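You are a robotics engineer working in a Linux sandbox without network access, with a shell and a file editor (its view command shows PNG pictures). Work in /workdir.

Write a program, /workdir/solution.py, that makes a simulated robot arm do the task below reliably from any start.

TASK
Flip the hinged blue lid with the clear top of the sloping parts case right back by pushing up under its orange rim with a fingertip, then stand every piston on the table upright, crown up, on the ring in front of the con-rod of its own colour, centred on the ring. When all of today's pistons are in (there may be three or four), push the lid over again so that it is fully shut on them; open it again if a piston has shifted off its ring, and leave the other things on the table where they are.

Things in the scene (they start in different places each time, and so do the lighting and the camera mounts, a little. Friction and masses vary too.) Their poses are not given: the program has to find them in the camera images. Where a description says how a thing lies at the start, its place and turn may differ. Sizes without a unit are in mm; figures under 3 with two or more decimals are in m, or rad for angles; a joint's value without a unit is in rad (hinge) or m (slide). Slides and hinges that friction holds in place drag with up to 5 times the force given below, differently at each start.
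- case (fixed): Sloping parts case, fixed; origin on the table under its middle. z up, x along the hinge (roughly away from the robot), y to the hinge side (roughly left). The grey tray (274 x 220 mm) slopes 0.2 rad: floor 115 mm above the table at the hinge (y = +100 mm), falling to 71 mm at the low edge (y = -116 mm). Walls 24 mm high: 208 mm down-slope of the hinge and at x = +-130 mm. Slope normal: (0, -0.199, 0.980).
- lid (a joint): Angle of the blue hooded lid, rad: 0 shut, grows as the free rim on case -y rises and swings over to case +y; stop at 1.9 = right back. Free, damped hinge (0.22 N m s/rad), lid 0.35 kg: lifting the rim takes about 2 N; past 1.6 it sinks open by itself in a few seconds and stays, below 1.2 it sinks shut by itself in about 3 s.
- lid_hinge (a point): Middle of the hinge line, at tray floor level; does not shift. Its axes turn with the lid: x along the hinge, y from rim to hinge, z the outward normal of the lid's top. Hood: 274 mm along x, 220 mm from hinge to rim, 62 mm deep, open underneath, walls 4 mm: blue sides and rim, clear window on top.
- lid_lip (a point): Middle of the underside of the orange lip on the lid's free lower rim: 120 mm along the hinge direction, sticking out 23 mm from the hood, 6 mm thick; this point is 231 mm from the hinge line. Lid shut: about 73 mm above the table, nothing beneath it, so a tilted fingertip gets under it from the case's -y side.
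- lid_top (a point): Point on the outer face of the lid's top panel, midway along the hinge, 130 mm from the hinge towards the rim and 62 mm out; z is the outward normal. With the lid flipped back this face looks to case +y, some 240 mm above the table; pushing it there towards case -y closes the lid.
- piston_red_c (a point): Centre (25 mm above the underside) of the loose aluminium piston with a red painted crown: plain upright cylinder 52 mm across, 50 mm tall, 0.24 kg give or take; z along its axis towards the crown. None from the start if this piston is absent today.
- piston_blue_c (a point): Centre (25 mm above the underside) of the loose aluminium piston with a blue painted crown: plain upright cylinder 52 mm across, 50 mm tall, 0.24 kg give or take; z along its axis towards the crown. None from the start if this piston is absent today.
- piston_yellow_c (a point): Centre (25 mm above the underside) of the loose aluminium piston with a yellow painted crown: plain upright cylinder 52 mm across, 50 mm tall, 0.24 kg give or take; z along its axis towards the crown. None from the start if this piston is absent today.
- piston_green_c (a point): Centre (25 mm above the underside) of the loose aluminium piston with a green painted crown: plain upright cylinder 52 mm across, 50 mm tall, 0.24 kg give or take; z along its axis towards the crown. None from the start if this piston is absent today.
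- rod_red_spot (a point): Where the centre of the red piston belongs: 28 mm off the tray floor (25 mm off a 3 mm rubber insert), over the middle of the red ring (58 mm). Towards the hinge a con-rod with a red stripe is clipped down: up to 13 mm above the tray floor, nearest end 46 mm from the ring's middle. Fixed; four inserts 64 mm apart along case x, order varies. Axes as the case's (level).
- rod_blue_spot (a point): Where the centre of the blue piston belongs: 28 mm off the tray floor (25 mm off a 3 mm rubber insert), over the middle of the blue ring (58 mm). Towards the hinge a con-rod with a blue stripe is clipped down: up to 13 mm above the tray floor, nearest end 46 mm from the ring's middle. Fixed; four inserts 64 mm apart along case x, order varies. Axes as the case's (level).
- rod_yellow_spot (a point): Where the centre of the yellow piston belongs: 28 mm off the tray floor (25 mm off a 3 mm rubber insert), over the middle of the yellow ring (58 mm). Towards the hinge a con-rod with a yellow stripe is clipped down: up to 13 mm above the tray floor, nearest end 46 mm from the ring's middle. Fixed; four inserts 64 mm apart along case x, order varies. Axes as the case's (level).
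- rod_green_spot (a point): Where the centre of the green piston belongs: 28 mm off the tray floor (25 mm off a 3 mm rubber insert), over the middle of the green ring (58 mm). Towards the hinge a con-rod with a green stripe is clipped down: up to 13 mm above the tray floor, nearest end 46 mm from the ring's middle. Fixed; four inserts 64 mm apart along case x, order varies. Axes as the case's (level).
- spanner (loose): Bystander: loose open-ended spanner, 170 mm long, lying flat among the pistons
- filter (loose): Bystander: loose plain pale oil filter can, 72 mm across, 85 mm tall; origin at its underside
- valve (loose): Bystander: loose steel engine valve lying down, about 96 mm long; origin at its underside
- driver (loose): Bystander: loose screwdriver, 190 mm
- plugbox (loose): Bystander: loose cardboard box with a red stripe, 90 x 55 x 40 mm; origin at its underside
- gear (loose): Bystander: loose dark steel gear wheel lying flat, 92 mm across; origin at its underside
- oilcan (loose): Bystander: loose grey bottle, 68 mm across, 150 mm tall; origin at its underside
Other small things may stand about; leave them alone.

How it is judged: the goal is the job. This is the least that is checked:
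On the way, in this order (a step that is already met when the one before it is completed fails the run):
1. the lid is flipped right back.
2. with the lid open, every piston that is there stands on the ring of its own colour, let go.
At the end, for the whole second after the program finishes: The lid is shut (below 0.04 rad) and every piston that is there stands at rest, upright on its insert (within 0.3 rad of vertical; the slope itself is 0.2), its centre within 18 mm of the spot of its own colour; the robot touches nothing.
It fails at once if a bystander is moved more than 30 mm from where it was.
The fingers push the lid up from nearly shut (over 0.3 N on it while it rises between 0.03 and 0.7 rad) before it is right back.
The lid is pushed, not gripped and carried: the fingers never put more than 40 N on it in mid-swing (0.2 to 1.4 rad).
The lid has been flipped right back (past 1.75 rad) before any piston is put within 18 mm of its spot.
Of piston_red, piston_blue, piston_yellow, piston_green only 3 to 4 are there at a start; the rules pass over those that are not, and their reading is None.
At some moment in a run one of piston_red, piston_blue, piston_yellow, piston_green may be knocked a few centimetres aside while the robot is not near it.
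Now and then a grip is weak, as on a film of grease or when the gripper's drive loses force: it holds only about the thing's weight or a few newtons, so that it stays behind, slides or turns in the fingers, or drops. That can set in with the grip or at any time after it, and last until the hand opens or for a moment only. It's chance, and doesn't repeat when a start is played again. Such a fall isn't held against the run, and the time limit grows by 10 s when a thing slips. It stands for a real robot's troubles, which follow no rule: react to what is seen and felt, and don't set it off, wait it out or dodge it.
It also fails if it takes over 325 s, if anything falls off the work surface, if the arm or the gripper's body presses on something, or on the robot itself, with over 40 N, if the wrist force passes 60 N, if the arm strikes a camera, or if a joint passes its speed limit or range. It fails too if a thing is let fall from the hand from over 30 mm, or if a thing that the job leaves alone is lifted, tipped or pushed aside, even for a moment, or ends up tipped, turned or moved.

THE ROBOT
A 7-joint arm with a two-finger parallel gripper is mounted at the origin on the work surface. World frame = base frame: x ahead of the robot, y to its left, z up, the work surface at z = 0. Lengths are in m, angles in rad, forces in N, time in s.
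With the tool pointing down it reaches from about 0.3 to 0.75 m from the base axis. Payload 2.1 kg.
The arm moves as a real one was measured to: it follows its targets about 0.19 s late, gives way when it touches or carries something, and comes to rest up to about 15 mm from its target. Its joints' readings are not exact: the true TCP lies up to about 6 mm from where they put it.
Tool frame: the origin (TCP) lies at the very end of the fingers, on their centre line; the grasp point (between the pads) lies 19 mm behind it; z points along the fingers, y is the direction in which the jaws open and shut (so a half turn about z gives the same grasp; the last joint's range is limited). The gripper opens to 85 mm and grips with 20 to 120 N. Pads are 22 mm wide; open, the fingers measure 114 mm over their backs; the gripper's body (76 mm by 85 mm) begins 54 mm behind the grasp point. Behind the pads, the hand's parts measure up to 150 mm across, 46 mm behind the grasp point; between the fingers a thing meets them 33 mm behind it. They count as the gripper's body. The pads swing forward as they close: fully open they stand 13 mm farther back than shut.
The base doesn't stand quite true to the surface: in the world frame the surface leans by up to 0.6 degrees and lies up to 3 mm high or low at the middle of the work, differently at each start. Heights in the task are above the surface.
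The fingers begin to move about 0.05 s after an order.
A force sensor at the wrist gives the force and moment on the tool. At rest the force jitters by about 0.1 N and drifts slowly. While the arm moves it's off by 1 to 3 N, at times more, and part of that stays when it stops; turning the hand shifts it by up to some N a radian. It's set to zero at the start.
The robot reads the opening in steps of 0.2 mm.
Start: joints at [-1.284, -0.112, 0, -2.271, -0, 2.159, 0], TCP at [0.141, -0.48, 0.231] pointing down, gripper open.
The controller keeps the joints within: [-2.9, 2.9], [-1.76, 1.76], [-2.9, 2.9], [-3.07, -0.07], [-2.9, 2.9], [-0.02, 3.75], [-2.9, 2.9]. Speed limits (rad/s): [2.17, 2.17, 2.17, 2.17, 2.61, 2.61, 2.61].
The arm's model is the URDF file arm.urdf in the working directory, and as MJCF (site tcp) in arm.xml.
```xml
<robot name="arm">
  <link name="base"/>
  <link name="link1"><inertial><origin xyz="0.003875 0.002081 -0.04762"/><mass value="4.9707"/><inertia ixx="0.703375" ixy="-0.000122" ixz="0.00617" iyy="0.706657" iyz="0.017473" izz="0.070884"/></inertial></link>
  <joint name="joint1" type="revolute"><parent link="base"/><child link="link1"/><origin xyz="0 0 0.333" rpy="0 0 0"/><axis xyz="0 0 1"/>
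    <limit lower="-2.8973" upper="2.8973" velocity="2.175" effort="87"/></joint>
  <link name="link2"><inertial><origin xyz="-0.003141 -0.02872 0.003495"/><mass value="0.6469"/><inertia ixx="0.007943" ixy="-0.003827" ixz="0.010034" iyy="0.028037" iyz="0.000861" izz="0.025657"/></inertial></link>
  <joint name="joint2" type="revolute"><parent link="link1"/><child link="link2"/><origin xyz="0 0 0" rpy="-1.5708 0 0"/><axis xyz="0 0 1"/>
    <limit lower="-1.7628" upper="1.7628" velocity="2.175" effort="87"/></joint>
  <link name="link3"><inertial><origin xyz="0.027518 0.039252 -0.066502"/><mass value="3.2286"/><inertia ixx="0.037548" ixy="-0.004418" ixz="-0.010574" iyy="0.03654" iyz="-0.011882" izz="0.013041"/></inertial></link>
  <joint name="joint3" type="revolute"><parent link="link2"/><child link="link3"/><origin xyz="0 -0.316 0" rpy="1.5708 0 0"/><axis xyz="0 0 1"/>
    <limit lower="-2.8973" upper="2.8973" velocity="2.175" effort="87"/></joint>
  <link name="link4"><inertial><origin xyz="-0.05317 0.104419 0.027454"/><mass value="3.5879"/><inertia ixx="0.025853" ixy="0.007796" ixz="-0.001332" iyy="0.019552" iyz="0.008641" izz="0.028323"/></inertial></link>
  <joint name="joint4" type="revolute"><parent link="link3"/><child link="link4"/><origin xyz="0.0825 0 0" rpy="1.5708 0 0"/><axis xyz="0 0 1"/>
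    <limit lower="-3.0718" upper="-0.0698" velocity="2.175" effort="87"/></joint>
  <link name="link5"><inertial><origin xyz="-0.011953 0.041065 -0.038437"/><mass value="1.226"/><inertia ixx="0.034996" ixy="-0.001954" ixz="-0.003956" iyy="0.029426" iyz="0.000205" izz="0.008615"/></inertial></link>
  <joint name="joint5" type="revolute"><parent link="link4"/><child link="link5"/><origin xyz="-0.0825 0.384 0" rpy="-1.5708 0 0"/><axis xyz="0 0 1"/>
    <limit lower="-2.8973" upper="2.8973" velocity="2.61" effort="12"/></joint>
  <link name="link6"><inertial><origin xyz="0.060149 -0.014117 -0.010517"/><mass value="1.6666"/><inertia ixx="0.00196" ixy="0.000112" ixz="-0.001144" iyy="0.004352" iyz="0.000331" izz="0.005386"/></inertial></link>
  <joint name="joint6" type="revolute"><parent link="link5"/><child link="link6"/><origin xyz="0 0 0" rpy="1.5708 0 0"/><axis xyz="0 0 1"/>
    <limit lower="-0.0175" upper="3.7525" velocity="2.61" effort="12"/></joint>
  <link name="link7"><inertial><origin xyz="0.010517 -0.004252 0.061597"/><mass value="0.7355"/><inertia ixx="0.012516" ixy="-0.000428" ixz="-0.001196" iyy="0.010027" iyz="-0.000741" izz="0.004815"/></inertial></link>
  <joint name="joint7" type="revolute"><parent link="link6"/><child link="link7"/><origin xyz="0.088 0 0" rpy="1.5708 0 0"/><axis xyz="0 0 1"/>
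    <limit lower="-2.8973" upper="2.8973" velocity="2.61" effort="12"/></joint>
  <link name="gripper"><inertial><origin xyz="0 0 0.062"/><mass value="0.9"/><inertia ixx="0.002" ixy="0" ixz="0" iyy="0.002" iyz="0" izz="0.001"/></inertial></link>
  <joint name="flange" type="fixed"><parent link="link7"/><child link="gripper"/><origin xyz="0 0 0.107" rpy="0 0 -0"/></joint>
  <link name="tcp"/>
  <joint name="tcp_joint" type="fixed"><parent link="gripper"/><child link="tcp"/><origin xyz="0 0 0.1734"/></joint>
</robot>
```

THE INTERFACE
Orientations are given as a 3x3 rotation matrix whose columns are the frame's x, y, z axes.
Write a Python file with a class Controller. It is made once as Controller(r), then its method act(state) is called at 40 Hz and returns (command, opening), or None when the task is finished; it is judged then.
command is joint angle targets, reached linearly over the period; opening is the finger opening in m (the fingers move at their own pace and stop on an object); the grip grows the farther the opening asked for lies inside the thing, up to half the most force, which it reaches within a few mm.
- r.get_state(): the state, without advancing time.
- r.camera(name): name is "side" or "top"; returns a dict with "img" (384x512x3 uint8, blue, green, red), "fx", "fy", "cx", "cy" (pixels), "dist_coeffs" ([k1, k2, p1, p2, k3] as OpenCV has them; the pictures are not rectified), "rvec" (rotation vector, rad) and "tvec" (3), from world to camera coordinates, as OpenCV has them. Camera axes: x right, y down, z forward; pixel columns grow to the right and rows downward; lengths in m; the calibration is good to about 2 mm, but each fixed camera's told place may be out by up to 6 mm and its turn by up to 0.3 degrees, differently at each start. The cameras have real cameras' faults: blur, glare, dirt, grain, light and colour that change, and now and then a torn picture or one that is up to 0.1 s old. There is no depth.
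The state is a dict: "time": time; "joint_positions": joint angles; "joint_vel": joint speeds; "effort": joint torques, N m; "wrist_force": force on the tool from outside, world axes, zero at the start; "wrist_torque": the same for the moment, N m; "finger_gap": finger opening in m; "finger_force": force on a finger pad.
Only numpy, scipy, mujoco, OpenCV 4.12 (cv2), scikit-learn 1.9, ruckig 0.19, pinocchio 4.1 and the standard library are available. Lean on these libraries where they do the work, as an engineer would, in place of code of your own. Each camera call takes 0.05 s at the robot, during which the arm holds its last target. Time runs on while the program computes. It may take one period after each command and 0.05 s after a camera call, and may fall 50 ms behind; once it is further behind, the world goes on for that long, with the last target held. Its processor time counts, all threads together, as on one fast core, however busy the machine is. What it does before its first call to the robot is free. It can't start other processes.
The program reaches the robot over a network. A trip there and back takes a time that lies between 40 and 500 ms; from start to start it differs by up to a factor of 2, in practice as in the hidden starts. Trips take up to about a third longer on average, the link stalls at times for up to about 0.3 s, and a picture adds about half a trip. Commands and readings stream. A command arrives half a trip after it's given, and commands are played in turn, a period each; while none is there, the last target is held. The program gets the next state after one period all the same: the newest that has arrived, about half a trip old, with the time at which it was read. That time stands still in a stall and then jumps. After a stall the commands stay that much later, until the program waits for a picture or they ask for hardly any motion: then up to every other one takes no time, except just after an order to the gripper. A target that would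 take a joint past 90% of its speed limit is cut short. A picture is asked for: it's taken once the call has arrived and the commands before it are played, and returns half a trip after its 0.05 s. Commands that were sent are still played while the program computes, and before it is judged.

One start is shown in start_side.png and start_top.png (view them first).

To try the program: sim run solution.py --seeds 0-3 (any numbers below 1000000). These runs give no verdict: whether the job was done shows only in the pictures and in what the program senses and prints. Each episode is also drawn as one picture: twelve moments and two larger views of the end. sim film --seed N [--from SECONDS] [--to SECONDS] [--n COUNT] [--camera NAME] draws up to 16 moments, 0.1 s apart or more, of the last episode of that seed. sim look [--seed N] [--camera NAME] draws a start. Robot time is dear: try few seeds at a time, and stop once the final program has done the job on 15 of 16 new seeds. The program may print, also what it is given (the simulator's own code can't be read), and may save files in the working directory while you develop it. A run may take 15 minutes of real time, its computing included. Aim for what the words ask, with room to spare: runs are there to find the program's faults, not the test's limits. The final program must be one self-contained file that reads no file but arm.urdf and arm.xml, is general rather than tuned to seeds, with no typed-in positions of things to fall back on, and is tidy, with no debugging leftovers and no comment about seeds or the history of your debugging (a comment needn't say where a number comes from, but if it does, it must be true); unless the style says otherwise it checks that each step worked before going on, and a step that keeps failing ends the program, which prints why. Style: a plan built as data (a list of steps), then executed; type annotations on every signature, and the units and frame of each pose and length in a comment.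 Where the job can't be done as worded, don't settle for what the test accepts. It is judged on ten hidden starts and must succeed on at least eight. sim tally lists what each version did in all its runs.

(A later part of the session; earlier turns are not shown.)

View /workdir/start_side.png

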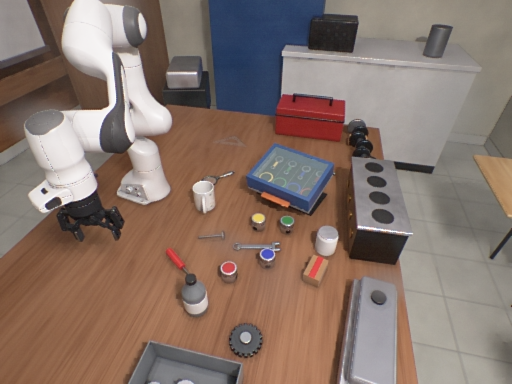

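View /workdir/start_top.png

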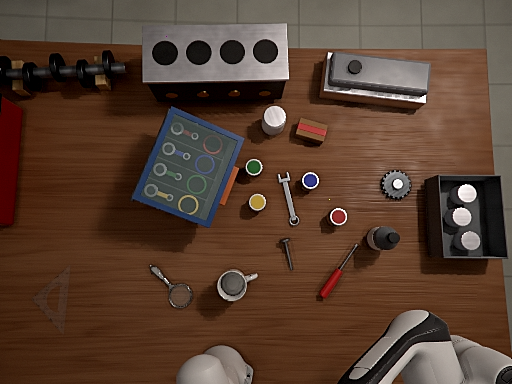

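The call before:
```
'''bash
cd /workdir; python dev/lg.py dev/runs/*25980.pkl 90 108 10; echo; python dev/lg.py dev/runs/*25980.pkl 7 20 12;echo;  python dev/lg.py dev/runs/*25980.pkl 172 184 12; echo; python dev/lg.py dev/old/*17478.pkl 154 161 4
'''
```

```text
91.55 [ 246. -199.  278.] [ 235.  -199.1  280.7] [ 0.4  1.3 -0. ] [ 20.  44.   8.  19.   0.  15. -16.] [0. 0. 0. 0. 0. 0. 0.] 0.085 84.9 0.0
91.81 [ 285. -190.  266.] [ 243.6 -198.6  278. ] [-0.1  0.4  1. ] [  80.  127.   13.   46.   15.   72. -117.] [0. 0. 0. 0. 0. 0. 0.] 0.085 84.9 0.0
92.07 [ 345. -173.  247.] [ 286.6 -189.7  266.9] [0.4 0.6 0.5] [ 106.  181.    9.   77.   25.   93. -210.] [0. 0. 0. 0. 0. 0. 0.] 0.085 84.9 0.0
92.30 [ 401. -152.  227.] [ 344.5 -171.6  247.1] [0.6 0.5 0.4] [  85.  176.   12.   95.   30.   75. -262.] [0. 0. 0. 0. 0. 0. 0.] 0.085 84.9 0.0
92.56 [ 453. -131.  207.] [ 403.7 -150.1  224.6] [-0.1  1.2  0.7] [  52.  151.   19.  101.   31.   49. -274.] [0. 0. 0. 0. 0. 0. 0.] 0.085 84.9 0.0
92.80 [ 488. -116.  193.] [ 453.7 -129.9  205.8] [ 1.1  3.  -0.4] [  21.  106.   23.   83.   20.   24. -214.] [0. 0. 0. 0. 0. 0. 0.] 0.085 84.9 0.0
93.06 [ 496. -113.  190.] [ 490.9 -113.8  188.9] [ 0.6  2.3 -0.4] [ -3.   8.   6.  11.   2.   2. -60.] [0. 0. 0. 0. 0. 0. 0.] 0.085 84.9 0.0
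93.31 [ 496. -113.  190.] [ 497.9 -111.9  185.6] [-0.8  1.9 -0.1] [ -6. -16.   1.  -8.  -1.  -0. -13.] [0. 0. 0. 0. 0. 0. 0.] 0.085 84.9 0.0
93.56 [ 496. -113.  190.] [ 498.3 -112.   186. ] [-0.7  1.5  0.2] [ -6. -16.   1.  -9.  -1.  -0.  -9.] [ -4. -11.   1.  -7.  -0.  -0.  -7.] 0.085 84.9 0.0
93.81 [ 496. -113.  190.] [ 497.7 -112.7  188.1] [-0.5  1.8  0.6] [-4. -9.  1. -6. -1. -0. -4.] [ -4. -11.   1.  -7.  -0.  -0.  -7.] 0.085 84.9 0.0
94.06 [ 496. -113.  190.] [ 495.3 -114.1  192.7] [-0.6  0.6  0.4] [ 1.  8.  1.  4. -1. -0.  0.] [ -4. -11.   1.  -7.  -0.  -0.  -7.] 0.085 84.9 0.0
94.53 [ 496. -113.  189.] [ 494.3 -113.8  192.5] [-0.6  1.2  0.5] [ 0. 12.  2.  5. -0.  3.  0.] [ -4. -11.   1.  -7.  -0.  -0.  -7.] 0.085 84.9 0.0
94.77 [ 496. -113.  174.] [ 493.7 -113.7  191.6] [-0.5  1.6  0.7] [-3. 34.  5. -9.  3. 40. -2.] [ -4. -11.   1.  -7.  -0.  -0.  -7.] 0.085 84.9 0.0
95.02 [ 496. -113.  145.] [ 493.4 -113.5  177.4] [-0.7  1.5  0.9] [ -8.  62.  10. -17.   8.  76.  -6.] [ -4. -11.   1.  -7.  -0.  -0.  -7.] 0.085 84.9 0.0
95.26 [ 496. -113.  115.] [ 493.1 -113.5  147.5] [-0.8  1.2 -1.5] [ -9.  68.  11. -11.  10.  79.  -7.] [ -4. -11.   1.  -7.  -0.  -0.  -7.] 0.085 84.9 0.0
95.52 [ 496. -113.   87.] [ 493.3 -113.6  115.1] [-0.7  1.4 -0.2] [-8. 64. 11. -4. 10. 69. -7.] [ -4. -11.   1.  -7.  -0.  -0.  -7.] 0.085 84.9 0.0
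95.77 [ 496. -113.   73.] [ 493.3 -113.7   87.5] [-1.   1.3 -0. ] [-5. 37.  7.  3.  6. 36. -4.] [ -4. -11.   1.  -7.  -0.  -0.  -7.] 0.085 84.9 0.0
96.02 [ 496. -113.   72.] [ 493.6 -113.9   72.9] [-0.2  1.7 -0.6] [-2.  6.  4.  4.  2.  4. -1.] [ -4. -11.   1.  -7.  -0.  -0.  -7.] 0.085 84.9 0.0
96.27 [ 496. -113.   72.] [ 494.  -114.    72.4] [-0.7  1.4 -0.3] [-2.  4.  3.  4.  2.  1. -1.] [ -4. -11.   1.  -7.  -0.  -0.  -7.] 0.085 84.9 0.0
96.53 [ 496. -113.   70.] [ 494.1 -114.    72.4] [-0.7  1.5  0.1] [-2.  9.  4.  4.  2.  7. -2.] [ -4. -11.   1.  -7.  -0.  -0.  -7.] 0.085 84.9 0.0
96.77 [ 496. -113.   59.] [ 494.4 -114.    72.2] [-0.9  1.3  0.5] [-4. 34.  7.  3.  6. 31. -4.] [ -4. -11.   1.  -7.  -0.  -0.  -7.] 0.085 84.9 0.0
97.02 [ 496. -113.   44.] [ 494.1 -113.8   63.4] [-1.3  1.8  0.5] [-6. 51.  8.  7.  7. 42. -5.] [ -4. -11.   1.  -7.  -0.  -0.  -7.] 0.085 84.9 0.0
97.27 [ 496. -113.   30.] [ 493.6 -113.7   46.7] [-0.8  1.5 -0.2] [-6. 47.  8. 10.  7. 37. -5.] [ -4. -11.   1.  -7.  -0.  -0.  -7.] 0.085 84.9 0.0
97.52 [ 496. -113.   23.] [ 493.1 -113.7   31.9] [-0.7  2.3  0.2] [-4. 28.  6. 10.  5. 19. -3.] [ -4. -11.   1.  -7.  -0.  -0.  -7.] 0.085 84.9 0.0
97.77 [ 496. -113.   22.] [ 493.6 -113.9   24.6] [-0.8  1.8 -0.2] [-2. 10.  3.  7.  2.  4. -1.] [ -4. -11.   1.  -7.  -0.  -0.  -7.] 0.085 84.9 0.0
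98.02 [ 496. -113.   22.] [ 494.3 -114.    24.6] [-0.6  1.7  0.2] [-1.  9.  3.  6.  2.  3. -1.] [-5. -5.  3. -3.  1.  2. -8.] 0.085 84.9 0.0
98.26 [ 496. -113.   22.] [ 494.6 -114.    24.7] [-0.5  1.6  0.2] [-1.  9.  3.  5.  2.  3. -1.] [-5. -5.  3. -3.  1.  2. -8.] 0.085 84.9 0.0
98.52 [ 496. -113.   22.] [ 494.9 -113.3   24.2] [-0.5  1.4  0.1] [-1.  8.  1.  4.  1.  3. -1.] [-5.  1.  4.  0.  1.  4. -8.] 0.085 84.9 0.0
98.77 [ 496. -113.   22.] [ 495.  -113.3   24. ] [-0.7  1.3  0.5] [-0.  7.  1.  4.  1.  2. -0.] [-5.  1.  4.  0.  1.  4. -8.] 0.085 84.9 0.0
99.01 [ 496. -113.   22.] [ 495.4 -113.4   22.7] [-0.7  1.3  0.1] [-0.  3.  0.  2.  0.  1. -0.] [-5.  1.  4.  0.  1.  4. -8.] 0.085 84.9 0.0
99.28 [ 496. -113.   22.] [ 495.6 -113.4   22.5] [-0.7  1.5  0.1] [ 0.  2.  0.  1.  0.  1. -0.] [-5.  1.  4.  0.  1.  4. -8.] 0.04 77.2 0.0
99.52 [ 496. -113.   22.] [ 498.1 -113.9   24.2] [ 0.4  1.5 -1.4] [ 0.  3.  0. -2. -0. -2.  0.] [-5.  1.  4.  0.  1.  4. -8.] 0.04 50.5 64.1
99.77 [ 496. -113.   22.] [ 497.9 -113.9   23.5] [-0.6  1.5  1.4] [ 0.  0. -0. -2. -1. -2.  0.] [-5.  1.  4.  0.  1.  4. -8.] 0.04 50.5 64.6
100.02 [ 496. -113.   34.] [ 498.  -113.9   23.6] [-0.5  1.6 -2.3] [  1. -29.  -2.  -5.  -6. -29.   4.] [-5.  1.  4.  0.  1.  4. -8.] 0.04 50.5 64.2
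100.25 [ 496. -113.   66.] [ 497.9 -113.4   30. ] [-0.1  2.2 -2.9] [  1. -91.  -4.  -6. -19. -88.  15.] [-5.  1.  4.  0.  1.  4. -8.] 0.04 50.5 64.2
100.52 [ 496. -113.  104.] [ 498.9 -113.3   64.7] [-0.8  0.4 -1.9] [ -1. -91.  -1.   4. -20. -99.  17.] [-5.  1.  4.  0.  1.  4. -8.] 0.04 50.5 64.2
100.78 [ 496. -113.  141.] [ 498.9 -113.2  108.4] [-0.8  1.9 -2.1] [ -4. -67.   3.  18. -16. -93.  14.] [-5.  1.  4.  0.  1.  4. -8.] 0.04 50.5 64.2
101.02 [ 496. -113.  175.] [ 498.2 -113.4  144.6] [-0.4  1.3 -2.2] [ -4. -53.   5.  27. -12. -88.  13.] [-5.  1.  4.  0.  1.  4. -8.] 0.04 50.5 64.2
101.27 [ 496. -113.  189.] [ 498.1 -113.2  178.8] [-0.3  1.9 -1.4] [ -2. -16.   3.  13.  -8. -39.  10.] [-5.  1.  4.  0.  1.  4. -8.] 0.04 50.5 64.2
101.52 [ 496. -113.  190.] [ 497.5 -113.   193.7] [-0.   1.3 -1.8] [-0.  8.  1.  2. -7. -4.  8.] [-5.  1.  4.  0.  1.  4. -8.] 0.04 50.5 64.2
101.78 [ 496. -113.  190.] [ 496.9 -113.   193.6] [-0.3  1.6 -2.5] [ 0.  8.  1.  2. -6. -2.  8.] [0. 0. 0. 0. 0. 0. 0.] 0.04 50.5 64.2
102.02 [ 497. -107.  190.] [ 496.4 -112.8  193.4] [-0.2  1.8 -2.2] [ 3. 11.  7.  7.  1. -9. 62.] [0. 0. 0. 0. 0. 0. 0.] 0.04 50.5 64.2
102.27 [500. -85. 190.] [ 495.7 -108.2  191.8] [-0.5  1.  -2.1] [ 14.  18.  24.  22.  26. -29. 207.] [0. 0. 0. 0. 0. 0. 0.] 0.04 50.5 64.2
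102.51 [502. -56. 190.] [499.4 -86.1 189.9] [-0.   1.1 -2.6] [ 18.  10.  27.  17.  43. -29. 271.] [0. 0. 0. 0. 0. 0. 0.] 0.04 50.5 64.1
102.77 [503. -27. 190.] [503.2 -54.1 190. ] [ 0.5  2.9 -0.9] [ 15.  -0.  22.   1.  48. -13. 259.] [0. 0. 0. 0. 0. 0. 0.] 0.04 50.5 64.1
103.02 [502.   3. 190.] [504.4 -25.1 190.1] [-0.7  2.3 -2.5] [ 16. -10.  22. -15.  52.   4. 258.] [0. 0. 0. 0. 0. 0. 0.] 0.04 50.5 64.1
103.27 [499.  32. 190.] [503.1   4.3 190. ] [ 0.2  0.3 -0.8] [ 17. -21.  22. -32.  53.  25. 249.] [0. 0. 0. 0. 0. 0. 0.] 0.04 50.5 64.1
103.53 [497.  48. 190.] [500.1  33.7 190.2] [ 0.4  1.5 -1.1] [  8. -16.  13. -25.  31.  22. 138.] [0. 0. 0. 0. 0. 0. 0.] 0.04 50.5 64.1
103.78 [497.  50. 190.] [497.   49.5 190.6] [ 0.4  1.8 -1.5] [-4. -2.  2. -5.  9.  5. 17.] [0. 0. 0. 0. 0. 0. 0.] 0.04 50.5 64.1
104.01 [497.  50. 190.] [496.7  50.5 190.7] [ 0.5  1.2 -2.1] [-4.  0.  1. -2.  5.  2. -3.] [0. 0. 0. 0. 0. 0. 0.] 0.04 50.5 64.1
104.28 [497.  50. 188.] [496.8  50.6 190.8] [ 0.4  1.2 -2.1] [-4.  4.  2. -4.  6.  7. -5.] [0. 0. 0. 0. 0. 0. 0.] 0.04 50.5 64.1
104.51 [497.  51. 181.] [496.7  50.4 189.5] [ 0.6  1.4 -1.6] [-0. 14.  3. -9.  8. 22. -7.] [0. 0. 0. 0. 0. 0. 0.] 0.04 50.5 64.1
104.77 [496.  52. 179.] [496.5  50.3 181.3] [ 0.7  1.  -2.2] [-1.  3.  3. -2.  6.  6. -7.] [0. 0. 0. 0. 0. 0. 0.] 0.04 50.5 64.1
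105.02 [496.  52. 179.] [496.6  50.7 178.8] [ 0.3  0.9 -2.1] [-2. -2.  2. -2.  5.  1. -7.] [0. 0. 0. 0. 0. 0. 0.] 0.04 50.5 64.1
105.27 [496.  52. 178.] [496.7  50.7 178.8] [ 0.2  0.9 -2.1] [-1.  0.  3. -3.  6.  4. -7.] [0. 0. 0. 0. 0. 0. 0.] 0.04 50.5 64.1
105.52 [496.  54. 170.] [496.9  50.9 178.5] [ 0.3  0.7 -1.6] [  2.  13.   4. -10.   9.  24.  -9.] [0. 0. 0. 0. 0. 0. 0.] 0.04 50.5 64.1
105.78 [496.  56. 158.] [496.6  52.7 170.9] [ 0.5  1.2 -1.8] [  4.  23.   4. -12.  11.  34. -11.] [0. 0. 0. 0. 0. 0. 0.] 0.04 50.5 64.1
106.01 [496.  59. 145.] [496.2  55.2 158.2] [ 0.4  0.8 -2.3] [  4.  23.   4. -11.  12.  35. -11.] [0. 0. 0. 0. 0. 0. 0.] 0.04 50.5 64.1
106.28 [496.  61. 133.] [496.2  57.8 144.8] [ 0.2  1.3 -2.3] [  3.  21.   4.  -9.  12.  32. -11.] [0. 0. 0. 0. 0. 0. 0.] 0.04 50.5 64.1
106.52 [496.  63. 125.] [496.1  60.2 133.2] [ 0.4  0.5 -1.8] [  2.  17.   4.  -6.  11.  24. -11.] [0. 0. 0. 0. 0. 0. 0.] 0.04 50.5 64.1
106.78 [496.  60. 132.] [496.6  61.4 127.7] [ 2.9  1.6 -2.6] [ -2.  -9.  -1.   3.  -4. -14.   2.] [0. 0. 0. 0. 0. 0. 0.] 0.04 50.5 64.3
107.01 [496.  60. 132.] [496.8  61.4 127.7] [ 1.5  1.2 -1.9] [ -2.  -9.  -1.   3.  -4. -14.   2.] [0. 0. 0. 0. 0. 0. 0.] 0.072 50.5 64.3
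107.27 [496.  60. 132.] [496.9  61.4 127.9] [0.2 0.9 0.6] [ -2.  -9.  -1.   2.  -4. -14.   2.] [0. 0. 0. 0. 0. 0. 0.] 0.072 71.9 0.0
107.52 [496.  60. 133.] [496.9  61.4 128. ] [0.1 1.  0.3] [ -2. -10.  -1.   3.  -4. -16.   3.] [0. 0. 0. 0. 0. 0. 0.] 0.072 72.1 0.0
107.78 [496.  58. 146.] [496.7  61.5 129.1] [ 0.2  0.6 -0.4] [ -4. -33.  -7.  12. -12. -47.   7.] [0. 0. 0. 0. 0. 0. 0.] 0.072 72.1 0.0
108.00 [497.  52. 176.] [497.4  58.6 142.2] [0.1 1.1 0.3] [ -8. -60. -12.  26. -18. -88.  10.] [0. 0. 0. 0. 0. 0. 0.] 0.072 72.1 0.0

7.13 [ 494. -224.  202.] [ 440.9 -303.5  206.6] [-0.2  1.4  0.9] [ 99.  53.  21.  31. 121. -31. 119.] [0. 0. 0. 0. 0. 0. 0.] 0.0 0.0 0.0
7.42 [ 540. -124.  195.] [ 508.4 -199.9  199.2] [ 0.3 -0.1 -0.6] [ 77.  32.  16. -14. 138.   6.  72.] [0. 0. 0. 0. 0. 0. 0.] 0.0 0.0 0.0
7.72 [556. -73. 190.] [ 546.1 -105.3  192.5] [ 0.7  0.6 -0.1] [ 25.  12.   8. -19.  80.  11.  15.] [0. 0. 0. 0. 0. 0. 0.] 0.0 0.0 0.0
8.03 [557. -69. 190.] [556.5 -65.6 187.4] [ 0.   0.3 -0.9] [-12.  -2.   2.   0.  10.  -3.  -6.] [0. 0. 0. 0. 0. 0. 0.] 0.0 0.0 0.0
8.33 [557. -69. 190.] [557.2 -65.7 187.7] [ 0.1 -0.2 -0.4] [-11.  -1.   2.   0.   7.  -4.  -7.] [0. 0. 0. 0. 0. 0. 0.] 0.0 0.0 0.0
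8.62 [557. -69. 167.] [557.3 -66.1 187.3] [ 0.3  0.3 -0.1] [  3.  31. -10. -10.  11.  30. -32.] [0. 0. 0. 0. 0. 0. 0.] 0.0 0.0 0.0
8.92 [557. -69. 117.] [555.6 -70.8 163.8] [-1.4  0.  -0.4] [ 25.  81. -21.  -4.  17.  66. -58.] [0. 0. 0. 0. 0. 0. 0.] 0.0 0.0 0.0
9.23 [557. -69.  91.] [554.4 -69.2 105.2] [ 0.5  0.  -1.1] [  8.  29.  -7.   7.  10.  20. -25.] [0. 0. 0. 0. 0. 0. 0.] 0.0 0.0 0.0
9.53 [557. -69.  91.] [554.3 -68.5  85.6] [-0.5 -0.2 -1.2] [-1. -7.  0.  3.  5. -4. -6.] [0. 0. 0. 0. 0. 0. 0.] 0.0 0.0 0.0
9.82 [557. -69.  91.] [557.7 -70.3  87.9] [-0.3 -0.1 -0.5] [-1. -7.  0. -5.  5. -4. -6.] [-1. -5.  0. -3.  4. -2. -4.] 0.0 0.0 0.0
10.13 [557. -69.  91.] [558.  -70.1  89.3] [-0.1 -0.2 -0.4] [-1. -4.  0. -3.  3. -4. -5.] [-1. -5.  0. -3.  4. -2. -4.] 0.0 0.0 0.0
10.43 [557. -69.  91.] [557.6 -70.   91.2] [ 0.1 -0.2 -0.4] [-1.  2.  0.  0.  3. -3. -6.] [-1. -5.  0. -3.  4. -2. -4.] 0.0 0.0 0.0
10.72 [557. -64.  86.] [557.2 -69.6  90.9] [-0.  -0.4 -0.7] [ 6.  6.  1. -7.  8. 10. -9.] [-1. -5.  0. -3.  4. -2. -4.] 0.0 0.0 0.0
11.03 [557. -52.  74.] [555.7 -63.3  87. ] [-0.3 -0.4 -0.4] [ 16.  17.   3. -13.  16.  33. -13.] [-1. -5.  0. -3.  4. -2. -4.] 0.0 0.0 0.0
11.33 [556. -40.  61.] [555.  -49.3  73.7] [-0.1  0.6 -0.6] [ 12.  19.   6.  -9.  16.  31. -13.] [-1. -5.  0. -3.  4. -2. -4.] 0.0 0.0 0.0
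11.62 [556. -29.  51.] [554.7 -36.8  61.1] [-0.2 -0.6 -1.1] [  9.  17.   6.  -5.  13.  26. -12.] [-1. -5.  0. -3.  4. -2. -4.] 0.0 0.0 0.0
11.93 [556. -27.  49.] [554.5 -27.2  51.4] [ 0.2 -0.2 -0.7] [-3.  8.  4.  3.  4.  7. -7.] [-1. -5.  0. -3.  4. -2. -4.] 0.0 0.0 0.0
12.23 [556. -27.  49.] [554.7 -26.1  50.1] [-0.1 -0.4 -0.7] [-5.  7.  4.  4.  2.  3. -6.] [-1. -5.  0. -3.  4. -2. -4.] 0.0 0.0 0.0
12.53 [556. -27.  49.] [554.9 -26.2  50.1] [-0.  -0.4 -0.3] [-5.  7.  4.  4.  1.  2. -5.] [-4. -0.  3. -0.  5. -0. -8.] 0.0 0.0 0.0
12.82 [556. -27.  49.] [555.1 -27.1  49.9] [-0.4  0.  -0.4] [-3.  6.  4.  4.  0.  1. -2.] [-4. -0.  3. -0.  5. -0. -8.] 0.0 0.0 0.0
13.13 [556. -23.  49.] [555.2 -26.9  49.9] [-0.2 -0.3 -0.2] [ 2.  3.  5. -2.  5.  7. -1.] [-4. -0.  3. -0.  5. -0. -8.] 0.0 0.0 0.0
13.43 [556. -14.  49.] [555.7 -22.6  49.5] [ 0.1 -0.6 -0.9] [ 11.  -5.   4. -12.   9.  14.   1.] [-4. -0.  3. -0.  5. -0. -8.] 0.0 0.0 0.0
13.73 [555. -11.  49.] [556.2 -17.5  47.3] [-0.2 -2.7 -0.9] [ 6. -5.  4. -8.  7.  2.  2.] [-4. -0.  3. -0.  5. -0. -8.] 0.0 0.0 1.0
14.03 [555. -11.  49.] [556.2 -17.6  47.3] [ 0.1 -2.8 -1.4] [ 6. -3.  4. -5.  6. -2.  2.] [-4. -0.  3. -0.  5. -0. -8.] 0.0 0.0 1.0
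14.32 [555. -11.  51.] [556.2 -17.6  47.3] [-0.1 -2.5 -1.2] [ 7. -9.  2. -7.  5. -4.  5.] [-4. -0.  3. -0.  5. -0. -8.] 0.0 0.0 1.0
14.62 [556. -14.  72.] [556.3 -17.9  48.5] [ 0.2 -1.6 -3.8] [ 15. -56.  -8. -16.  -5. -26.  30.] [-4. -0.  3. -0.  5. -0. -8.] 0.0 0.0 1.5
14.93 [556. -14. 103.] [556.7 -21.1  69.2] [-0.9 -3.1 -3.5] [ 21. -79. -10. -19.  -7. -39.  46.] [-4. -0.  3. -0.  5. -0. -8.] 0.0 0.0 1.8
15.23 [555. -10. 134.] [557.1 -22.2 106.2] [-1.  -3.2 -3.3] [ 25. -64.  -6. -14.  -5. -32.  46.] [-4. -0.  3. -0.  5. -0. -8.] 0.0 0.0 1.8
15.53 [555.  -2. 164.] [557.2 -18.8 137.2] [-0.9 -3.6 -2. ] [ 29. -60.  -3. -12.  -4. -29.  51.] [-4. -0.  3. -0.  5. -0. -8.] 0.0 0.0 1.9
15.82 [554.  10. 192.] [557.2 -11.7 166.5] [-0.4 -4.3 -1.7] [ 35. -57.   1. -10.  -5. -26.  58.] [-4. -0.  3. -0.  5. -0. -8.] 0.0 0.0 1.9
16.12 [554.  25. 218.] [557.   -1.7 192.9] [-1.  -6.  -0.9] [ 42. -57.   5. -10.  -5. -20.  66.] [-4. -0.  3. -0.  5. -0. -8.] 0.0 0.0 1.9
16.43 [553.  44. 241.] [556.6  15.1 220.9] [ 0.3 -4.6  0.1] [ 43. -47.  10.  -8.  -7. -11.  68.] [-4. -0.  3. -0.  5. -0. -8.] 0.0 -0.0 1.4
16.73 [552.  64. 263.] [555.8  38.6 243.8] [-0.  -2.  -0.3] [ 39. -41.  10.  -3. -12.  -9.  68.] [-4. -0.  3. -0.  5. -0. -8.] 0.0 -0.0 0.9
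17.02 [551.  87. 282.] [554.5  61.5 264.3] [ 0.6 -2.   0.1] [ 39. -34.  11.   3. -15.  -7.  70.] [-4. -0.  3. -0.  5. -0. -8.] 0.0 -0.0 0.6
17.32 [550. 111. 297.] [553.4  84.5 282.6] [ 1.3 -1.8 -1.5] [ 42. -27.  13.   6. -18.  -1.  74.] [-4. -0.  3. -0.  5. -0. -8.] 0.0 -0.0 0.5
17.63 [549. 138. 310.] [551.1 112.1 298.7] [ 0.3 -1.1 -0.9] [ 42. -18.  14.   8. -20.   9.  71.] [-4. -0.  3. -0.  5. -0. -8.] 0.0 -0.0 0.4
17.93 [547. 166. 318.] [548.9 139.7 310.3] [ 0.6  0.3 -0.7] [ 43.  -9.  15.  10. -23.  17.  72.] [-4. -0.  3. -0.  5. -0. -8.] 0.0 -0.0 0.3
18.23 [546. 193. 322.] [546.8 168.5 318. ] [ 0.  -0.4 -0.2] [ 42.   1.  14.  12. -26.  23.  69.] [-4. -0.  3. -0.  5. -0. -8.] 0.0 -0.0 0.1
18.53 [545. 208. 323.] [544.3 196.3 322.3] [-0.5  0.   0.6] [ 22.   5.   6.   8. -16.  16.  36.] [-4. -0.  3. -0.  5. -0. -8.] 0.0 0.0 0.0
18.82 [545. 209. 323.] [543.  209.7 322.9] [ 0.2  0.1 -0.5] [ 0.  3. -1.  3. -4.  5.  5.] [-4. -0.  3. -0.  5. -0. -8.] 0.0 0.0 0.0
19.12 [543. 210. 322.] [543.5 209.6 322.2] [-0.2 -0.8 -0.8] [-0. -0.  0. -0.  0. -0.  0.] [0. 0. 0. 0. 0. 0. 0.] 0.0 0.0 0.0
19.43 [543. 210. 322.] [543.5 209.6 322.2] [ 0.1 -0.6 -0.4] [-0. -1. -0. -0.  0. -0. -0.] [0. 0. 0. 0. 0. 0. 0.] 0.0 0.0 0.0
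19.73 [544. 196. 328.] [543.5 209.2 322.2] [-0.1 -0.4 -0.6] [ -6.  -8. -20.   7.  -2. -25. -16.] [0. 0. 0. 0. 0. 0. 0.] 0.0 0.0 0.0
< truncated lines 111-122 >
...3. -8.] 0.0 0.0 0.0
175.42 [476. 333. 385.] [477.7 331.3 394.4] [-0.6  1.9  0.3] [  8.  -0.  -4. -23.  -1.  21.   1.] [-5. -4.  1. -1. -1. -3. -8.] 0.0 0.0 0.0
175.71 [477. 333. 359.] [477.1 330.5 383.5] [-0.8  1.9  0.7] [ 18.   2. -15. -61.  -0.  65.   1.] [-5. -4.  1. -1. -1. -3. -8.] 0.0 0.0 0.0
176.01 [477. 333. 329.] [477.1 330.1 354. ] [-0.7  1.3  0.5] [ 19.   8. -15. -55.  -2.  67.   3.] [-5. -4.  1. -1. -1. -3. -8.] 0.0 0.0 0.0
176.31 [478. 333. 302.] [477.8 330.5 323.2] [-0.2  1.7  0. ] [ 17.  11. -13. -42.  -5.  57.   5.] [-5. -4.  1. -1. -1. -3. -8.] 0.0 0.0 0.0
176.59 [478. 333. 293.] [478.3 330.5 298.8] [-0.4  1.9 -0.2] [ 10.   3.  -5. -11.  -3.  20.   6.] [-5. -4.  1. -1. -1. -3. -8.] 0.0 0.0 0.0
176.90 [478. 333. 293.] [478.7 330.7 292.8] [-0.8  1.8  0.5] [ 7. -1. -1. -0. -3.  4.  6.] [-5. -4.  1. -1. -1. -3. -8.] 0.0 0.0 0.0
177.21 [478. 332. 293.] [478.8 330.8 292.8] [-0.8  1.8  0.5] [ 6. -4. -3. -4. -2.  5.  2.] [-5. -4.  1. -1. -1. -3. -8.] 0.0 0.0 0.0
177.52 [479. 318. 293.] [479.1 329.8 293. ] [-0.7  2.2 -0.3] [ -0. -25. -18. -30.   5.  11. -22.] [-5. -4.  1. -1. -1. -3. -8.] 0.0 0.0 0.0
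177.81 [479. 309. 293.] [479.9 317.  294.1] [-0.7  2.2 -0.2] [ -2. -19. -12. -26.   7.  12. -19.] [-5. -4.  1. -1. -1. -3. -8.] 0.0 0.0 0.0
178.12 [479. 308. 293.] [480.5 308.2 296.2] [-0.7  2.6  0.2] [ 2.  0. -1. -6. -1.  5.  0.] [-5. -4.  1. -1. -1. -3. -8.] 0.0 0.0 0.6
178.40 [479. 307. 294.] [480.5 308.1 296.2] [-0.7  2.7  0.5] [ 2. -1. -2. -6. -0.  3. -1.] [-5. -4.  1. -1. -1. -3. -8.] 0.0 0.0 0.5
178.70 [480. 292. 300.] [480.6 307.4 296.5] [-1.   3.5  0.4] [ -5. -26. -19. -21.   5.  -7. -27.] [-5. -4.  1. -1. -1. -3. -8.] 0.0 -0.0 0.7
178.99 [481. 264. 309.] [481.4 291.6 302.2] [-0.8  4.  -0.6] [-13. -43. -32. -34.   6. -12. -48.] [-5. -4.  1. -1. -1. -3. -8.] 0.0 -0.0 0.7
179.30 [483. 234. 313.] [482.9 259.5 310.6] [-1.1  2.9  0.3] [-12. -34. -29. -34.   1.  -3. -44.] [-5. -4.  1. -1. -1. -3. -8.] 0.0 -0.0 0.6
179.61 [484. 204. 312.] [484.3 227.9 313.8] [-0.2  3.6 -0.7] [-12. -27. -27. -35.  -1.   6. -42.] [-5. -4.  1. -1. -1. -3. -8.] 0.0 -0.0 0.4
179.89 [485. 175. 307.] [485.1 198.6 312.8] [-0.   3.1 -0.2] [-14. -23. -27. -41.  -3.  19. -44.] [-5. -4.  1. -1. -1. -3. -8.] 0.0 0.0 0.2
180.22 [487. 148. 298.] [485.9 166.4 306.7] [0.  1.8 0.2] [-12. -12. -21. -36.  -6.  27. -35.] [-5. -4.  1. -1. -1. -3. -8.] 0.0 -0.0 0.1
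180.50 [487. 137. 293.] [486.3 141.2 297.6] [-1.1  1.7  0.4] [ -2.  -2.  -6. -15.  -4.  17. -11.] [-5. -4.  1. -1. -1. -3. -8.] 0.0 0.0 0.0
180.81 [487. 136. 293.] [486.4 133.4 293.3] [-1.2  2.2  0. ] [ 5.  1.  2. -1. -3.  7.  4.] [-5. -4.  1. -1. -1. -3. -8.] 0.0 0.0 0.0
181.12 [487. 137. 295.] [486.5 133.4 293.8] [-1.1  2.2  0.1] [ 5.  1.  3.  2. -3.  3.  4.] [-5. -4.  1. -1. -1. -3. -8.] 0.0 0.0 0.0
181.39 [486. 142. 319.] [486.9 133.5 295.6] [-1.   1.1 -0.2] [  9.  -9.   8.  50.  -2. -57.  14.] [-5. -4.  1. -1. -1. -3. -8.] 0.0 0.0 0.0
181.62 [485. 151. 361.] [486.9 137.9 312.6] [ 0.   1.8 -1.3] [  14.  -11.   13.  112.   -0. -121.   26.] [-5. -4.  1. -1. -1. -3. -8.] 0.0 0.0 0.0
181.97 [484. 156. 382.] [485.3 148.1 358.8] [-1.1  1.5  0.1] [  8.   8.   8.  70.   0. -68.  17.] [-5. -4.  1. -1. -1. -3. -8.] 0.0 0.0 0.0
182.32 [484. 156. 383.] [483.9 153.3 384.1] [-1.   2.5  0.9] [ 3.  9.  3.  8. -0. -5.  7.] [-5. -4.  1. -1. -1. -3. -8.] 0.0 0.0 0.0
182.62 [484. 154. 382.] [483.5 153.6 385.4] [-0.9  2.   0. ] [ 1.  5.  1. -2. -0.  3. 13.] [0. 0. 0. 0. 0. 0. 0.] 0.0 0.0 0.0
182.91 [469. 112. 369.] [482.  151.8 382.1] [-0.   2.1  0. ] [ -44.  -69.  -23. -103.   -6.   33.  124.] [0. 0. 0. 0. 0. 0. 0.] 0.0 0.0 0.0
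183.21 [432.  19. 343.] [466.1  99.9 362.9] [0.1 0.6 0.4] [-116. -139.  -43. -180.  -21.   47.  195.] [0. 0. 0. 0. 0. 0. 0.] 0.0 0.0 0.0
183.51 [370. -88. 316.] [423.6  -4.8 337.6] [1.3 1.6 0.9] [-164. -139.  -46. -165.  -40.   32.  165.] [0. 0. 0. 0. 0. 0. 0.] 0.0 0.0 0.0
183.81 [ 282. -176.  290.] [ 354.2 -111.7  310.5] [1.8 0.6 1.6] [-203. -140.  -41. -142.  -51.    7.  120.] [0. 0. 0. 0. 0. 0. 0.] 0.0 0.0 0.0

154.01 [ 586. -357.   48.] [ 571.4 -348.5   46.8] [-0.7  0.6  0.6] [-3. 17.  3. 20.  1. 43. -3.] [-18.   2.  18.  -8.   5.  -6.  -9.] 0.085 84.9 0.0
154.10 [ 586. -357.   42.] [ 571.8 -348.7   45.6] [-0.3 -0.2  0.1] [-3. 25.  3. 21.  1. 49. -3.] [-18.   2.  18.  -8.   5.  -6.  -9.] 0.085 84.9 0.0
154.20 [ 586. -357.   36.] [ 572.  -348.7   41.8] [-0.5  0.5  0.7] [-3. 29.  3. 22.  1. 51. -3.] [-18.   2.  18.  -8.   5.  -6.  -9.] 0.085 84.9 0.0
154.30 [ 586. -357.   30.] [ 571.9 -348.7   35.8] [-0.4  0.9 -0.9] [-3. 28.  3. 22.  1. 50. -4.] [-18.   2.  18.  -8.   5.  -6.  -9.] 0.085 84.9 0.0
154.41 [ 586. -357.   25.] [ 571.9 -348.8   28.6] [-0.2 -0.1 -0.2] [-2. 24.  3. 23.  1. 44. -4.] [-18.   2.  18.  -8.   5.  -6.  -9.] 0.085 84.9 0.0
154.52 [ 586. -357.   23.] [ 572.1 -349.    22.3] [-0.8  1.  -0.3] [-2. 18.  2. 24.  1. 35. -4.] [-18.   2.  18.  -8.   5.  -6.  -9.] 0.085 84.9 0.0
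154.62 [ 586. -357.   22.] [ 572.6 -349.3   17.6] [-0.8  0.5 -0.5] [-2. 11.  1. 24.  1. 25. -4.] [-18.   2.  18.  -8.   5.  -6.  -9.] 0.085 84.9 0.0
154.71 [ 586. -357.   22.] [ 573.1 -349.6   14.5] [-0.2  0.3 -0.3] [-1.  6.  1. 24.  1. 17. -4.] [-18.   2.  18.  -8.   5.  -6.  -9.] 0.085 84.9 0.0
154.81 [ 586. -357.   22.] [ 573.5 -349.9   12.3] [-0.8  0.2 -0.4] [-1.  2.  0. 24.  1. 11. -4.] [-18.   2.  18.  -8.   5.  -6.  -9.] 0.085 84.9 0.0
154.89 [ 586. -357.   22.] [ 573.9 -350.    11.5] [-0.4  0.6 -0.4] [-1. -0. -0. 24.  1.  8. -4.] [-18.   2.  18.  -8.   5.  -6.  -9.] 0.085 84.9 0.0
155.01 [ 586. -357.   22.] [ 574.2 -350.2   11.5] [-0.8  0.5 -0.3] [-0. -1. -0. 23.  1.  7. -4.] [-18.   2.  18.  -8.   5.  -6.  -9.] 0.085 84.9 0.0
155.12 [ 586. -357.   22.] [ 574.5 -350.4   11.8] [-0.6  0.5 -0.1] [-0. -1. -0. 22.  1.  7. -4.] [-18.   2.  18.  -8.   5.  -6.  -9.] 0.085 84.9 0.0
155.19 [ 586. -357.   22.] [ 574.6 -350.5   11.9] [-0.7  0.3 -0.2] [-0. -1. -0. 22.  1.  7. -4.] [-19.   2.  18.  10.   6.  -0. -12.] 0.085 84.9 0.0
155.31 [ 586. -357.   22.] [ 574.7 -350.5   12. ] [-0.6  0.2 -0.2] [-0. -1. -0. 22.  1.  7. -4.] [-19.   2.  18.  10.   6.  -0. -12.] 0.085 84.9 0.0
155.42 [ 586. -357.   22.] [ 577.8 -352.5   13.9] [-0.5 -0.3 -0.7] [-0. -1. -0. 18.  1.  2. -4.] [-19.   2.  18.  10.   6.  -0. -12.] 0.085 84.9 0.0
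155.52 [ 586. -357.   22.] [ 582.9 -355.4   18.5] [-0.3  0.3  0.2] [-0. -1. -0.  7.  1. -0. -4.] [-19.   2.  18.  10.   6.  -0. -12.] 0.085 84.9 0.0
155.55 [ 586. -357.   22.] [ 584.1 -356.1   19.7] [-0.2  0.1  0.3] [-0. -1. -0.  4.  1. -0. -4.] [-19.   2.  18.  10.   6.  -0. -12.] 0.085 84.9 0.0
155.55 [ 586. -357.   22.] [ 584.1 -356.1   19.7] [-0.2  0.1  0.3] [-0. -1. -0.  4.  1. -0. -4.] [-19.   2.  18.  10.   6.  -0. -12.] 0.085 84.9 0.0
155.82 [ 586. -357.   22.] [ 586.2 -357.6   21.8] [0.1 0.6 0.3] [ 0. -1. -0. -1.  1. -0. -4.] [-19.   2.  18.  10.   6.  -0. -12.] 0.04 84.9 0.0
155.90 [ 586. -357.   22.] [ 586.2 -357.6   21.8] [0.1 0.6 0.2] [ 0. -1. -0. -1.  1. -0. -4.] [-19.   2.  18.  10.   6.  -0. -12.] 0.04 84.9 0.0
156.01 [ 586. -357.   22.] [ 586.2 -357.6   21.8] [-0.2  0.5  0. ] [ 0. -1. -0. -1.  1. -0. -4.] [-19.   2.  18.  10.   6.  -0. -12.] 0.04 77.2 0.0
156.09 [ 586. -357.   22.] [ 586.2 -357.6   21.8] [-0.1  0.2 -0.1] [ 0. -1. -0. -1.  1. -0. -4.] [-19.   2.  18.  10.   6.  -0. -12.] 0.04 65.7 0.0
156.22 [ 586. -357.   22.] [ 586.8 -358.2   22.8] [ 0.6 -1.1  0.7] [ 1. -0. -1. -2.  0. -0. -4.] [-19.   2.  18.  10.   6.  -0. -12.] 0.04 50.5 64.1
156.29 [ 586. -357.   22.] [ 587.1 -358.3   22.7] [-0.2 -0.  -1.5] [ 1. -1. -1. -3.  0. -0. -4.] [-19.   2.  18.  10.   6.  -0. -12.] 0.04 50.5 64.1
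156.42 [ 586. -357.   22.] [ 587.1 -358.2   22.4] [-0.3 -0.3  0.8] [ 1. -2. -1. -4.  0. -0. -4.] [-19.   2.  18.  10.   6.  -0. -12.] 0.04 50.5 64.6
156.52 [ 586. -357.   22.] [ 587.1 -358.2   22.4] [-0.3 -0.3  0.9] [ 1. -2. -1. -4.  0. -1. -4.] [-19.   2.  18.  10.   6.  -0. -12.] 0.04 50.5 64.6
156.61 [ 586. -357.   25.] [ 587.1 -358.2   22.4] [-0.4  0.1  0.8] [ 1. -6. -1. -4. -0. -5. -3.] [-19.   2.  18.  10.   6.  -0. -12.] 0.04 50.5 64.6
156.71 [ 586. -357.   31.] [ 587.  -358.2   22.2] [-0.4 -0.2 -0.2] [  1. -19.  -1.  -6.  -1. -15.  -3.] [-19.   2.  18.  10.   6.  -0. -12.] 0.04 51.5 21.1
156.81 [ 586. -357.   43.] [ 587.1 -358.2   22.2] [-0.9  0.  -0.5] [  1. -38.  -1.  -7.  -3. -33.  -2.] [-19.   2.  18.  10.   6.  -0. -12.] 0.04 51.5 18.8
156.91 [ 586. -357.   57.] [ 587.8 -358.6   23. ] [-0.5  0.1 -1.9] [  1. -62.  -1.  -9.  -5. -57.  -1.] [-19.   2.  18.  10.   6.  -0. -12.] 0.04 51.5 18.3
157.01 [ 586. -357.   72.] [ 589.1 -359.3   25.8] [-1.   0.1 -2.2] [  1. -83.  -1.  -9.  -7. -82.   1.] [-19.   2.  18.  10.   6.  -0. -12.] 0.04 51.5 16.8
157.11 [ 586. -357.   87.] [ 589.5 -359.4   31.5] [-0.7  0.2 -2.9] [   0.  -97.   -1.   -5.   -9. -100.    2.] [-19.   2.  18.  10.   6.  -0. -12.] 0.04 51.5 13.8
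157.20 [ 586. -357.  102.] [ 589.7 -359.4   41. ] [-0.7 -0.2 -2.9] [   0. -103.   -1.   -0.  -11. -111.    3.] [-19.   2.  18.  10.   6.  -0. -12.] 0.04 51.1 15.4
157.30 [ 586. -357.  113.] [ 591.1 -359.9   56.3] [-1.9  0.4 -2. ] [   0.  -95.   -0.    3.  -13. -109.    4.] [-19.   2.  18.  10.   6.  -0. -12.] 0.04 45.3 0.0
157.42 [ 586. -357.  113.] [ 595.1 -361.6   80.8] [-0.4  0.3  0.2] [  0. -61.  -0.  -6. -13. -78.   4.] [-19.   2.  18.  10.   6.  -0. -12.] 0.04 40.0 0.0
157.52 [ 586. -357.  113.] [ 596.7 -361.9  101.5] [-0.2 -0.6  0.4] [  0. -31.  -0. -12. -13. -46.   4.] [-19.   2.  18.  10.   6.  -0. -12.] 0.04 40.0 0.0
157.62 [ 586. -357.  113.] [ 596.7 -361.6  117.8] [-0.4  0.8  1.5] [  0.  -6.  -0. -15. -12. -21.   4.] [-19.   2.  18.  10.   6.  -0. -12.] 0.04 40.0 0.0
157.71 [ 586. -357.  113.] [ 596.3 -361.4  125.3] [-0.7  0.5  1.7] [  1.   6.  -0. -15. -12. -11.   4.] [-19.   2.  18.  10.   6.  -0. -12.] 0.04 40.0 0.0
157.81 [ 586. -357.  113.] [ 595.9 -361.3  126.4] [-0.7  0.3  0.1] [  1.   8.  -0. -15. -12.  -8.   4.] [-18.   9.  18.  -2.  -4.  -7.  -9.] 0.04 40.0 0.0
157.89 [ 586. -357.  113.] [ 595.3 -361.1  125.9] [-1.  -0.1 -0.3] [  1.   8.  -0. -14. -11.  -7.   4.] [-18.   9.  18.  -2.  -4.  -7.  -9.] 0.04 40.0 0.0
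158.01 [ 586. -357.  113.] [ 594.3 -360.6  124.7] [ 1.9 -1.4  4.4] [  1.   8.  -0. -12. -11.  -6.   4.] [-18.   9.  18.  -2.  -4.  -7.  -9.] 0.04 40.0 0.0
158.10 [ 586. -357.  113.] [ 584.6 -355.7  113.5] [-1.7  1.5  0.9] [ 1.  2. -0.  1. -7.  7.  4.] [-18.   9.  18.  -2.  -4.  -7.  -9.] 0.04 40.0 0.0
158.22 [ 586. -357.  113.] [ 575.2 -350.9   95.6] [-1.4 -0.2 -1.2] [  1. -15.  -0.  16.  -3.   7.   4.] [-18.   9.  18.  -2.  -4.  -7.  -9.] 0.04 40.0 0.0
158.31 [ 586. -357.  113.] [ 572.3 -349.5   88.2] [-1.2 -0.3 -1.6] [  1. -25.  -0.  18.  -2.   7.   4.] [-18.   9.  18.  -2.  -4.  -7.  -9.] 0.04 40.0 0.0
158.42 [ 586. -357.  113.] [ 571.7 -349.2   86.3] [-0.7  0.2  0.1] [  1. -27.  -0.  18.  -2.   7.   4.] [-17. -13.  18.  12.  -5.  -1.  -6.] 0.04 40.0 0.0
158.52 [ 586. -357.  113.] [ 571.8 -349.3   86.4] [-0.6  0.2 -0. ] [  1. -27.  -0.  18.  -2.   7.   4.] [-17. -13.  18.  12.  -5.  -1.  -6.] 0.04 40.0 0.0
158.61 [ 586. -357.  113.] [ 574.1 -350.7   88.6] [-3.9  2.6 -5.2] [  1. -26.  -0.  15.  -2.   3.   4.] [-17. -13.  18.  12.  -5.  -1.  -6.] 0.04 40.0 0.0
158.71 [ 586. -357.  113.] [ 588.5 -359.4  107.5] [ 1.5 -0.6  0.4] [  1. -15.  -0.  -9.  -1. -10.   4.] [-17. -13.  18.  12.  -5.  -1.  -6.] 0.04 40.0 0.0
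158.79 [ 586. -357.  113.] [ 596.7 -364.   125.1] [ 1.  -0.6  0.8] [  1.   2.  -0. -22.  -1. -10.   4.] [-17. -13.  18.  12.  -5.  -1.  -6.] 0.04 40.0 0.0
158.92 [ 586. -357.  113.] [ 600.8 -366.3  139.3] [-0.7 -0.5  1.2] [  1.  20.  -0. -24.  -1. -10.   4.] [-17. -13.  18.  12.  -5.  -1.  -6.] 0.04 40.0 0.0
159.00 [ 586. -357.  113.] [ 601.2 -366.6  140.9] [-0.6  0.2  0.7] [  1.  23.  -0. -24.  -1. -10.   4.] [-17.   5.  18.  -7.  -6.  -9.  -3.] 0.04 40.0 0.0
159.12 [ 586. -357.  113.] [ 600.6 -366.2  140.2] [-0.8  0.3 -0.2] [  1.  23.  -0. -22.  -1. -10.   4.] [-17.   5.  18.  -7.  -6.  -9.  -3.] 0.04 40.0 0.0
159.19 [ 586. -357.  113.] [ 600.3 -366.   139.7] [-0.2 -0.4  0.9] [  1.  22.  -0. -22.  -1. -10.   4.] [-17.   5.  18.  -7.  -6.  -9.  -3.] 0.04 40.0 0.0
159.32 [ 586. -357.  113.] [ 584.2 -356.5  118.5] [-2.3  0.5  0. ] [ 1. 11. -0.  3. -1. 11.  4.] [-17.   5.  18.  -7.  -6.  -9.  -3.] 0.04 40.0 0.0
159.40 [ 586. -357.  113.] [ 575.  -351.3  100.4] [-0.8  1.6 -1.7] [ 1. -6. -0. 18. -1. 11.  4.] [-17.   5.  18.  -7.  -6.  -9.  -3.] 0.04 40.0 0.0
159.51 [ 586. -357.  113.] [ 569.8 -348.4   87.1] [-0.2  0.  -2.1] [  1. -23.  -0.  22.  -0.  11.   4.] [-17.   5.  18.  -7.  -6.  -9.  -3.] 0.04 40.0 0.0
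159.62 [ 586. -357.  113.] [ 569.  -348.    84.6] [-0.2  0.   0.5] [  1. -27.  -0.  22.  -0.  11.   4.] [-16. -17.  18.  11.  -6.   0.   1.] 0.04 40.0 0.0
159.71 [ 586. -357.  113.] [ 569.4 -348.2   85.1] [-0.5 -0.1  0.3] [  1. -27.  -0.  21.  -0.  11.   4.] [-16. -17.  18.  11.  -6.   0.   1.] 0.04 40.0 0.0
159.81 [ 586. -357.  113.] [ 570.5 -348.9   86.3] [-4.9  2.6 -5.7] [  1. -26.  -0.  20.  -0.  10.   4.] [-16. -17.  18.  11.  -6.   0.   1.] 0.04 40.0 0.0
159.91 [ 586. -357.  113.] [ 585.7 -357.9  103.6] [ 0.3  0.  -1.1] [  1. -17.  -0.  -2.   0. -10.   4.] [-16. -17.  18.  11.  -6.   0.   1.] 0.04 40.0 0.0
160.01 [ 586. -357.  113.] [ 596.7 -364.2  126.4] [ 0.  -0.6  1.4] [  1.   4.  -0. -21.   0. -10.   4.] [-16. -17.  18.  11.  -6.   0.   1.] 0.04 40.0 0.0
160.11 [ 586. -357.  113.] [ 600.6 -366.4  139.8] [-1.2  0.4  2. ] [  1.  22.  -0. -23.   0. -10.   4.] [-16. -17.  18.  11.  -6.   0.   1.] 0.04 40.0 0.0
160.22 [ 586. -357.  113.] [ 601.4 -366.8  143.2] [-0.1 -0.1  0.9] [  1.  27.  -0. -23.   0. -10.   4.] [-16. -17.  18.  11.  -6.   0.   1.] 0.072 40.0 0.0
160.32 [ 586. -357.  113.] [ 600.8 -366.5  142.4] [-0.4 -0.2  0.6] [  1.  26.  -0. -21.   0. -10.   4.] [-16. -17.  18.  11.  -6.   0.   1.] 0.072 40.0 0.0
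160.39 [ 586. -357.  113.] [ 600.5 -366.3  141.9] [-0.5 -0.  -0.1] [  1.  26.  -0. -20.   0. -10.   4.] [-16. -17.  18.  11.  -6.   0.   1.] 0.072 45.9 0.0
160.50 [ 586. -357.  113.] [ 600.3 -366.2  141.7] [-0.  0. -0.] [  1.  26.  -0. -20.   0. -10.   4.] [-16. -17.  18.  11.  -6.   0.   1.] 0.072 61.8 0.0
160.62 [ 586. -357.  113.] [ 600.3 -366.2  141.7] [-0.5  0.1 -0.1] [  1.  26.  -0. -20.   0. -10.   4.] [-16. -17.  18.  11.  -6.   0.   1.] 0.072 71.9 0.0
160.70 [ 586. -357.  113.] [ 600.3 -366.2  141.7] [-0.1  0.1 -0. ] [  1.  26.  -0. -20.   0. -10.   4.] [-16. -17.  18.  11.  -6.   0.   1.] 0.072 72.1 0.0
160.82 [ 586. -357.  113.] [ 600.3 -366.2  141.7] [-0.3 -0.1 -0. ] [  1.  26.  -0. -20.   0. -10.   4.] [-16. -17.  18.  11.  -6.   0.   1.] 0.072 72.1 0.0
160.92 [ 586. -357.  116.] [ 600.3 -366.2  141.7] [-0.3 -0.  -0.1] [  1.  23.  -0. -19.  -0. -15.   4.] [-16. -17.  18.  11.  -6.   0.   1.] 0.072 72.1 0.0
161.00 [ 586. -357.  123.] [ 600.3 -366.2  141.7] [-0.4  0.1  0.1] [  1.  14.   0. -15.  -1. -28.   5.] [-16. -17.  18.  11.  -6.   0.   1.] 0.072 72.1 0.0
```

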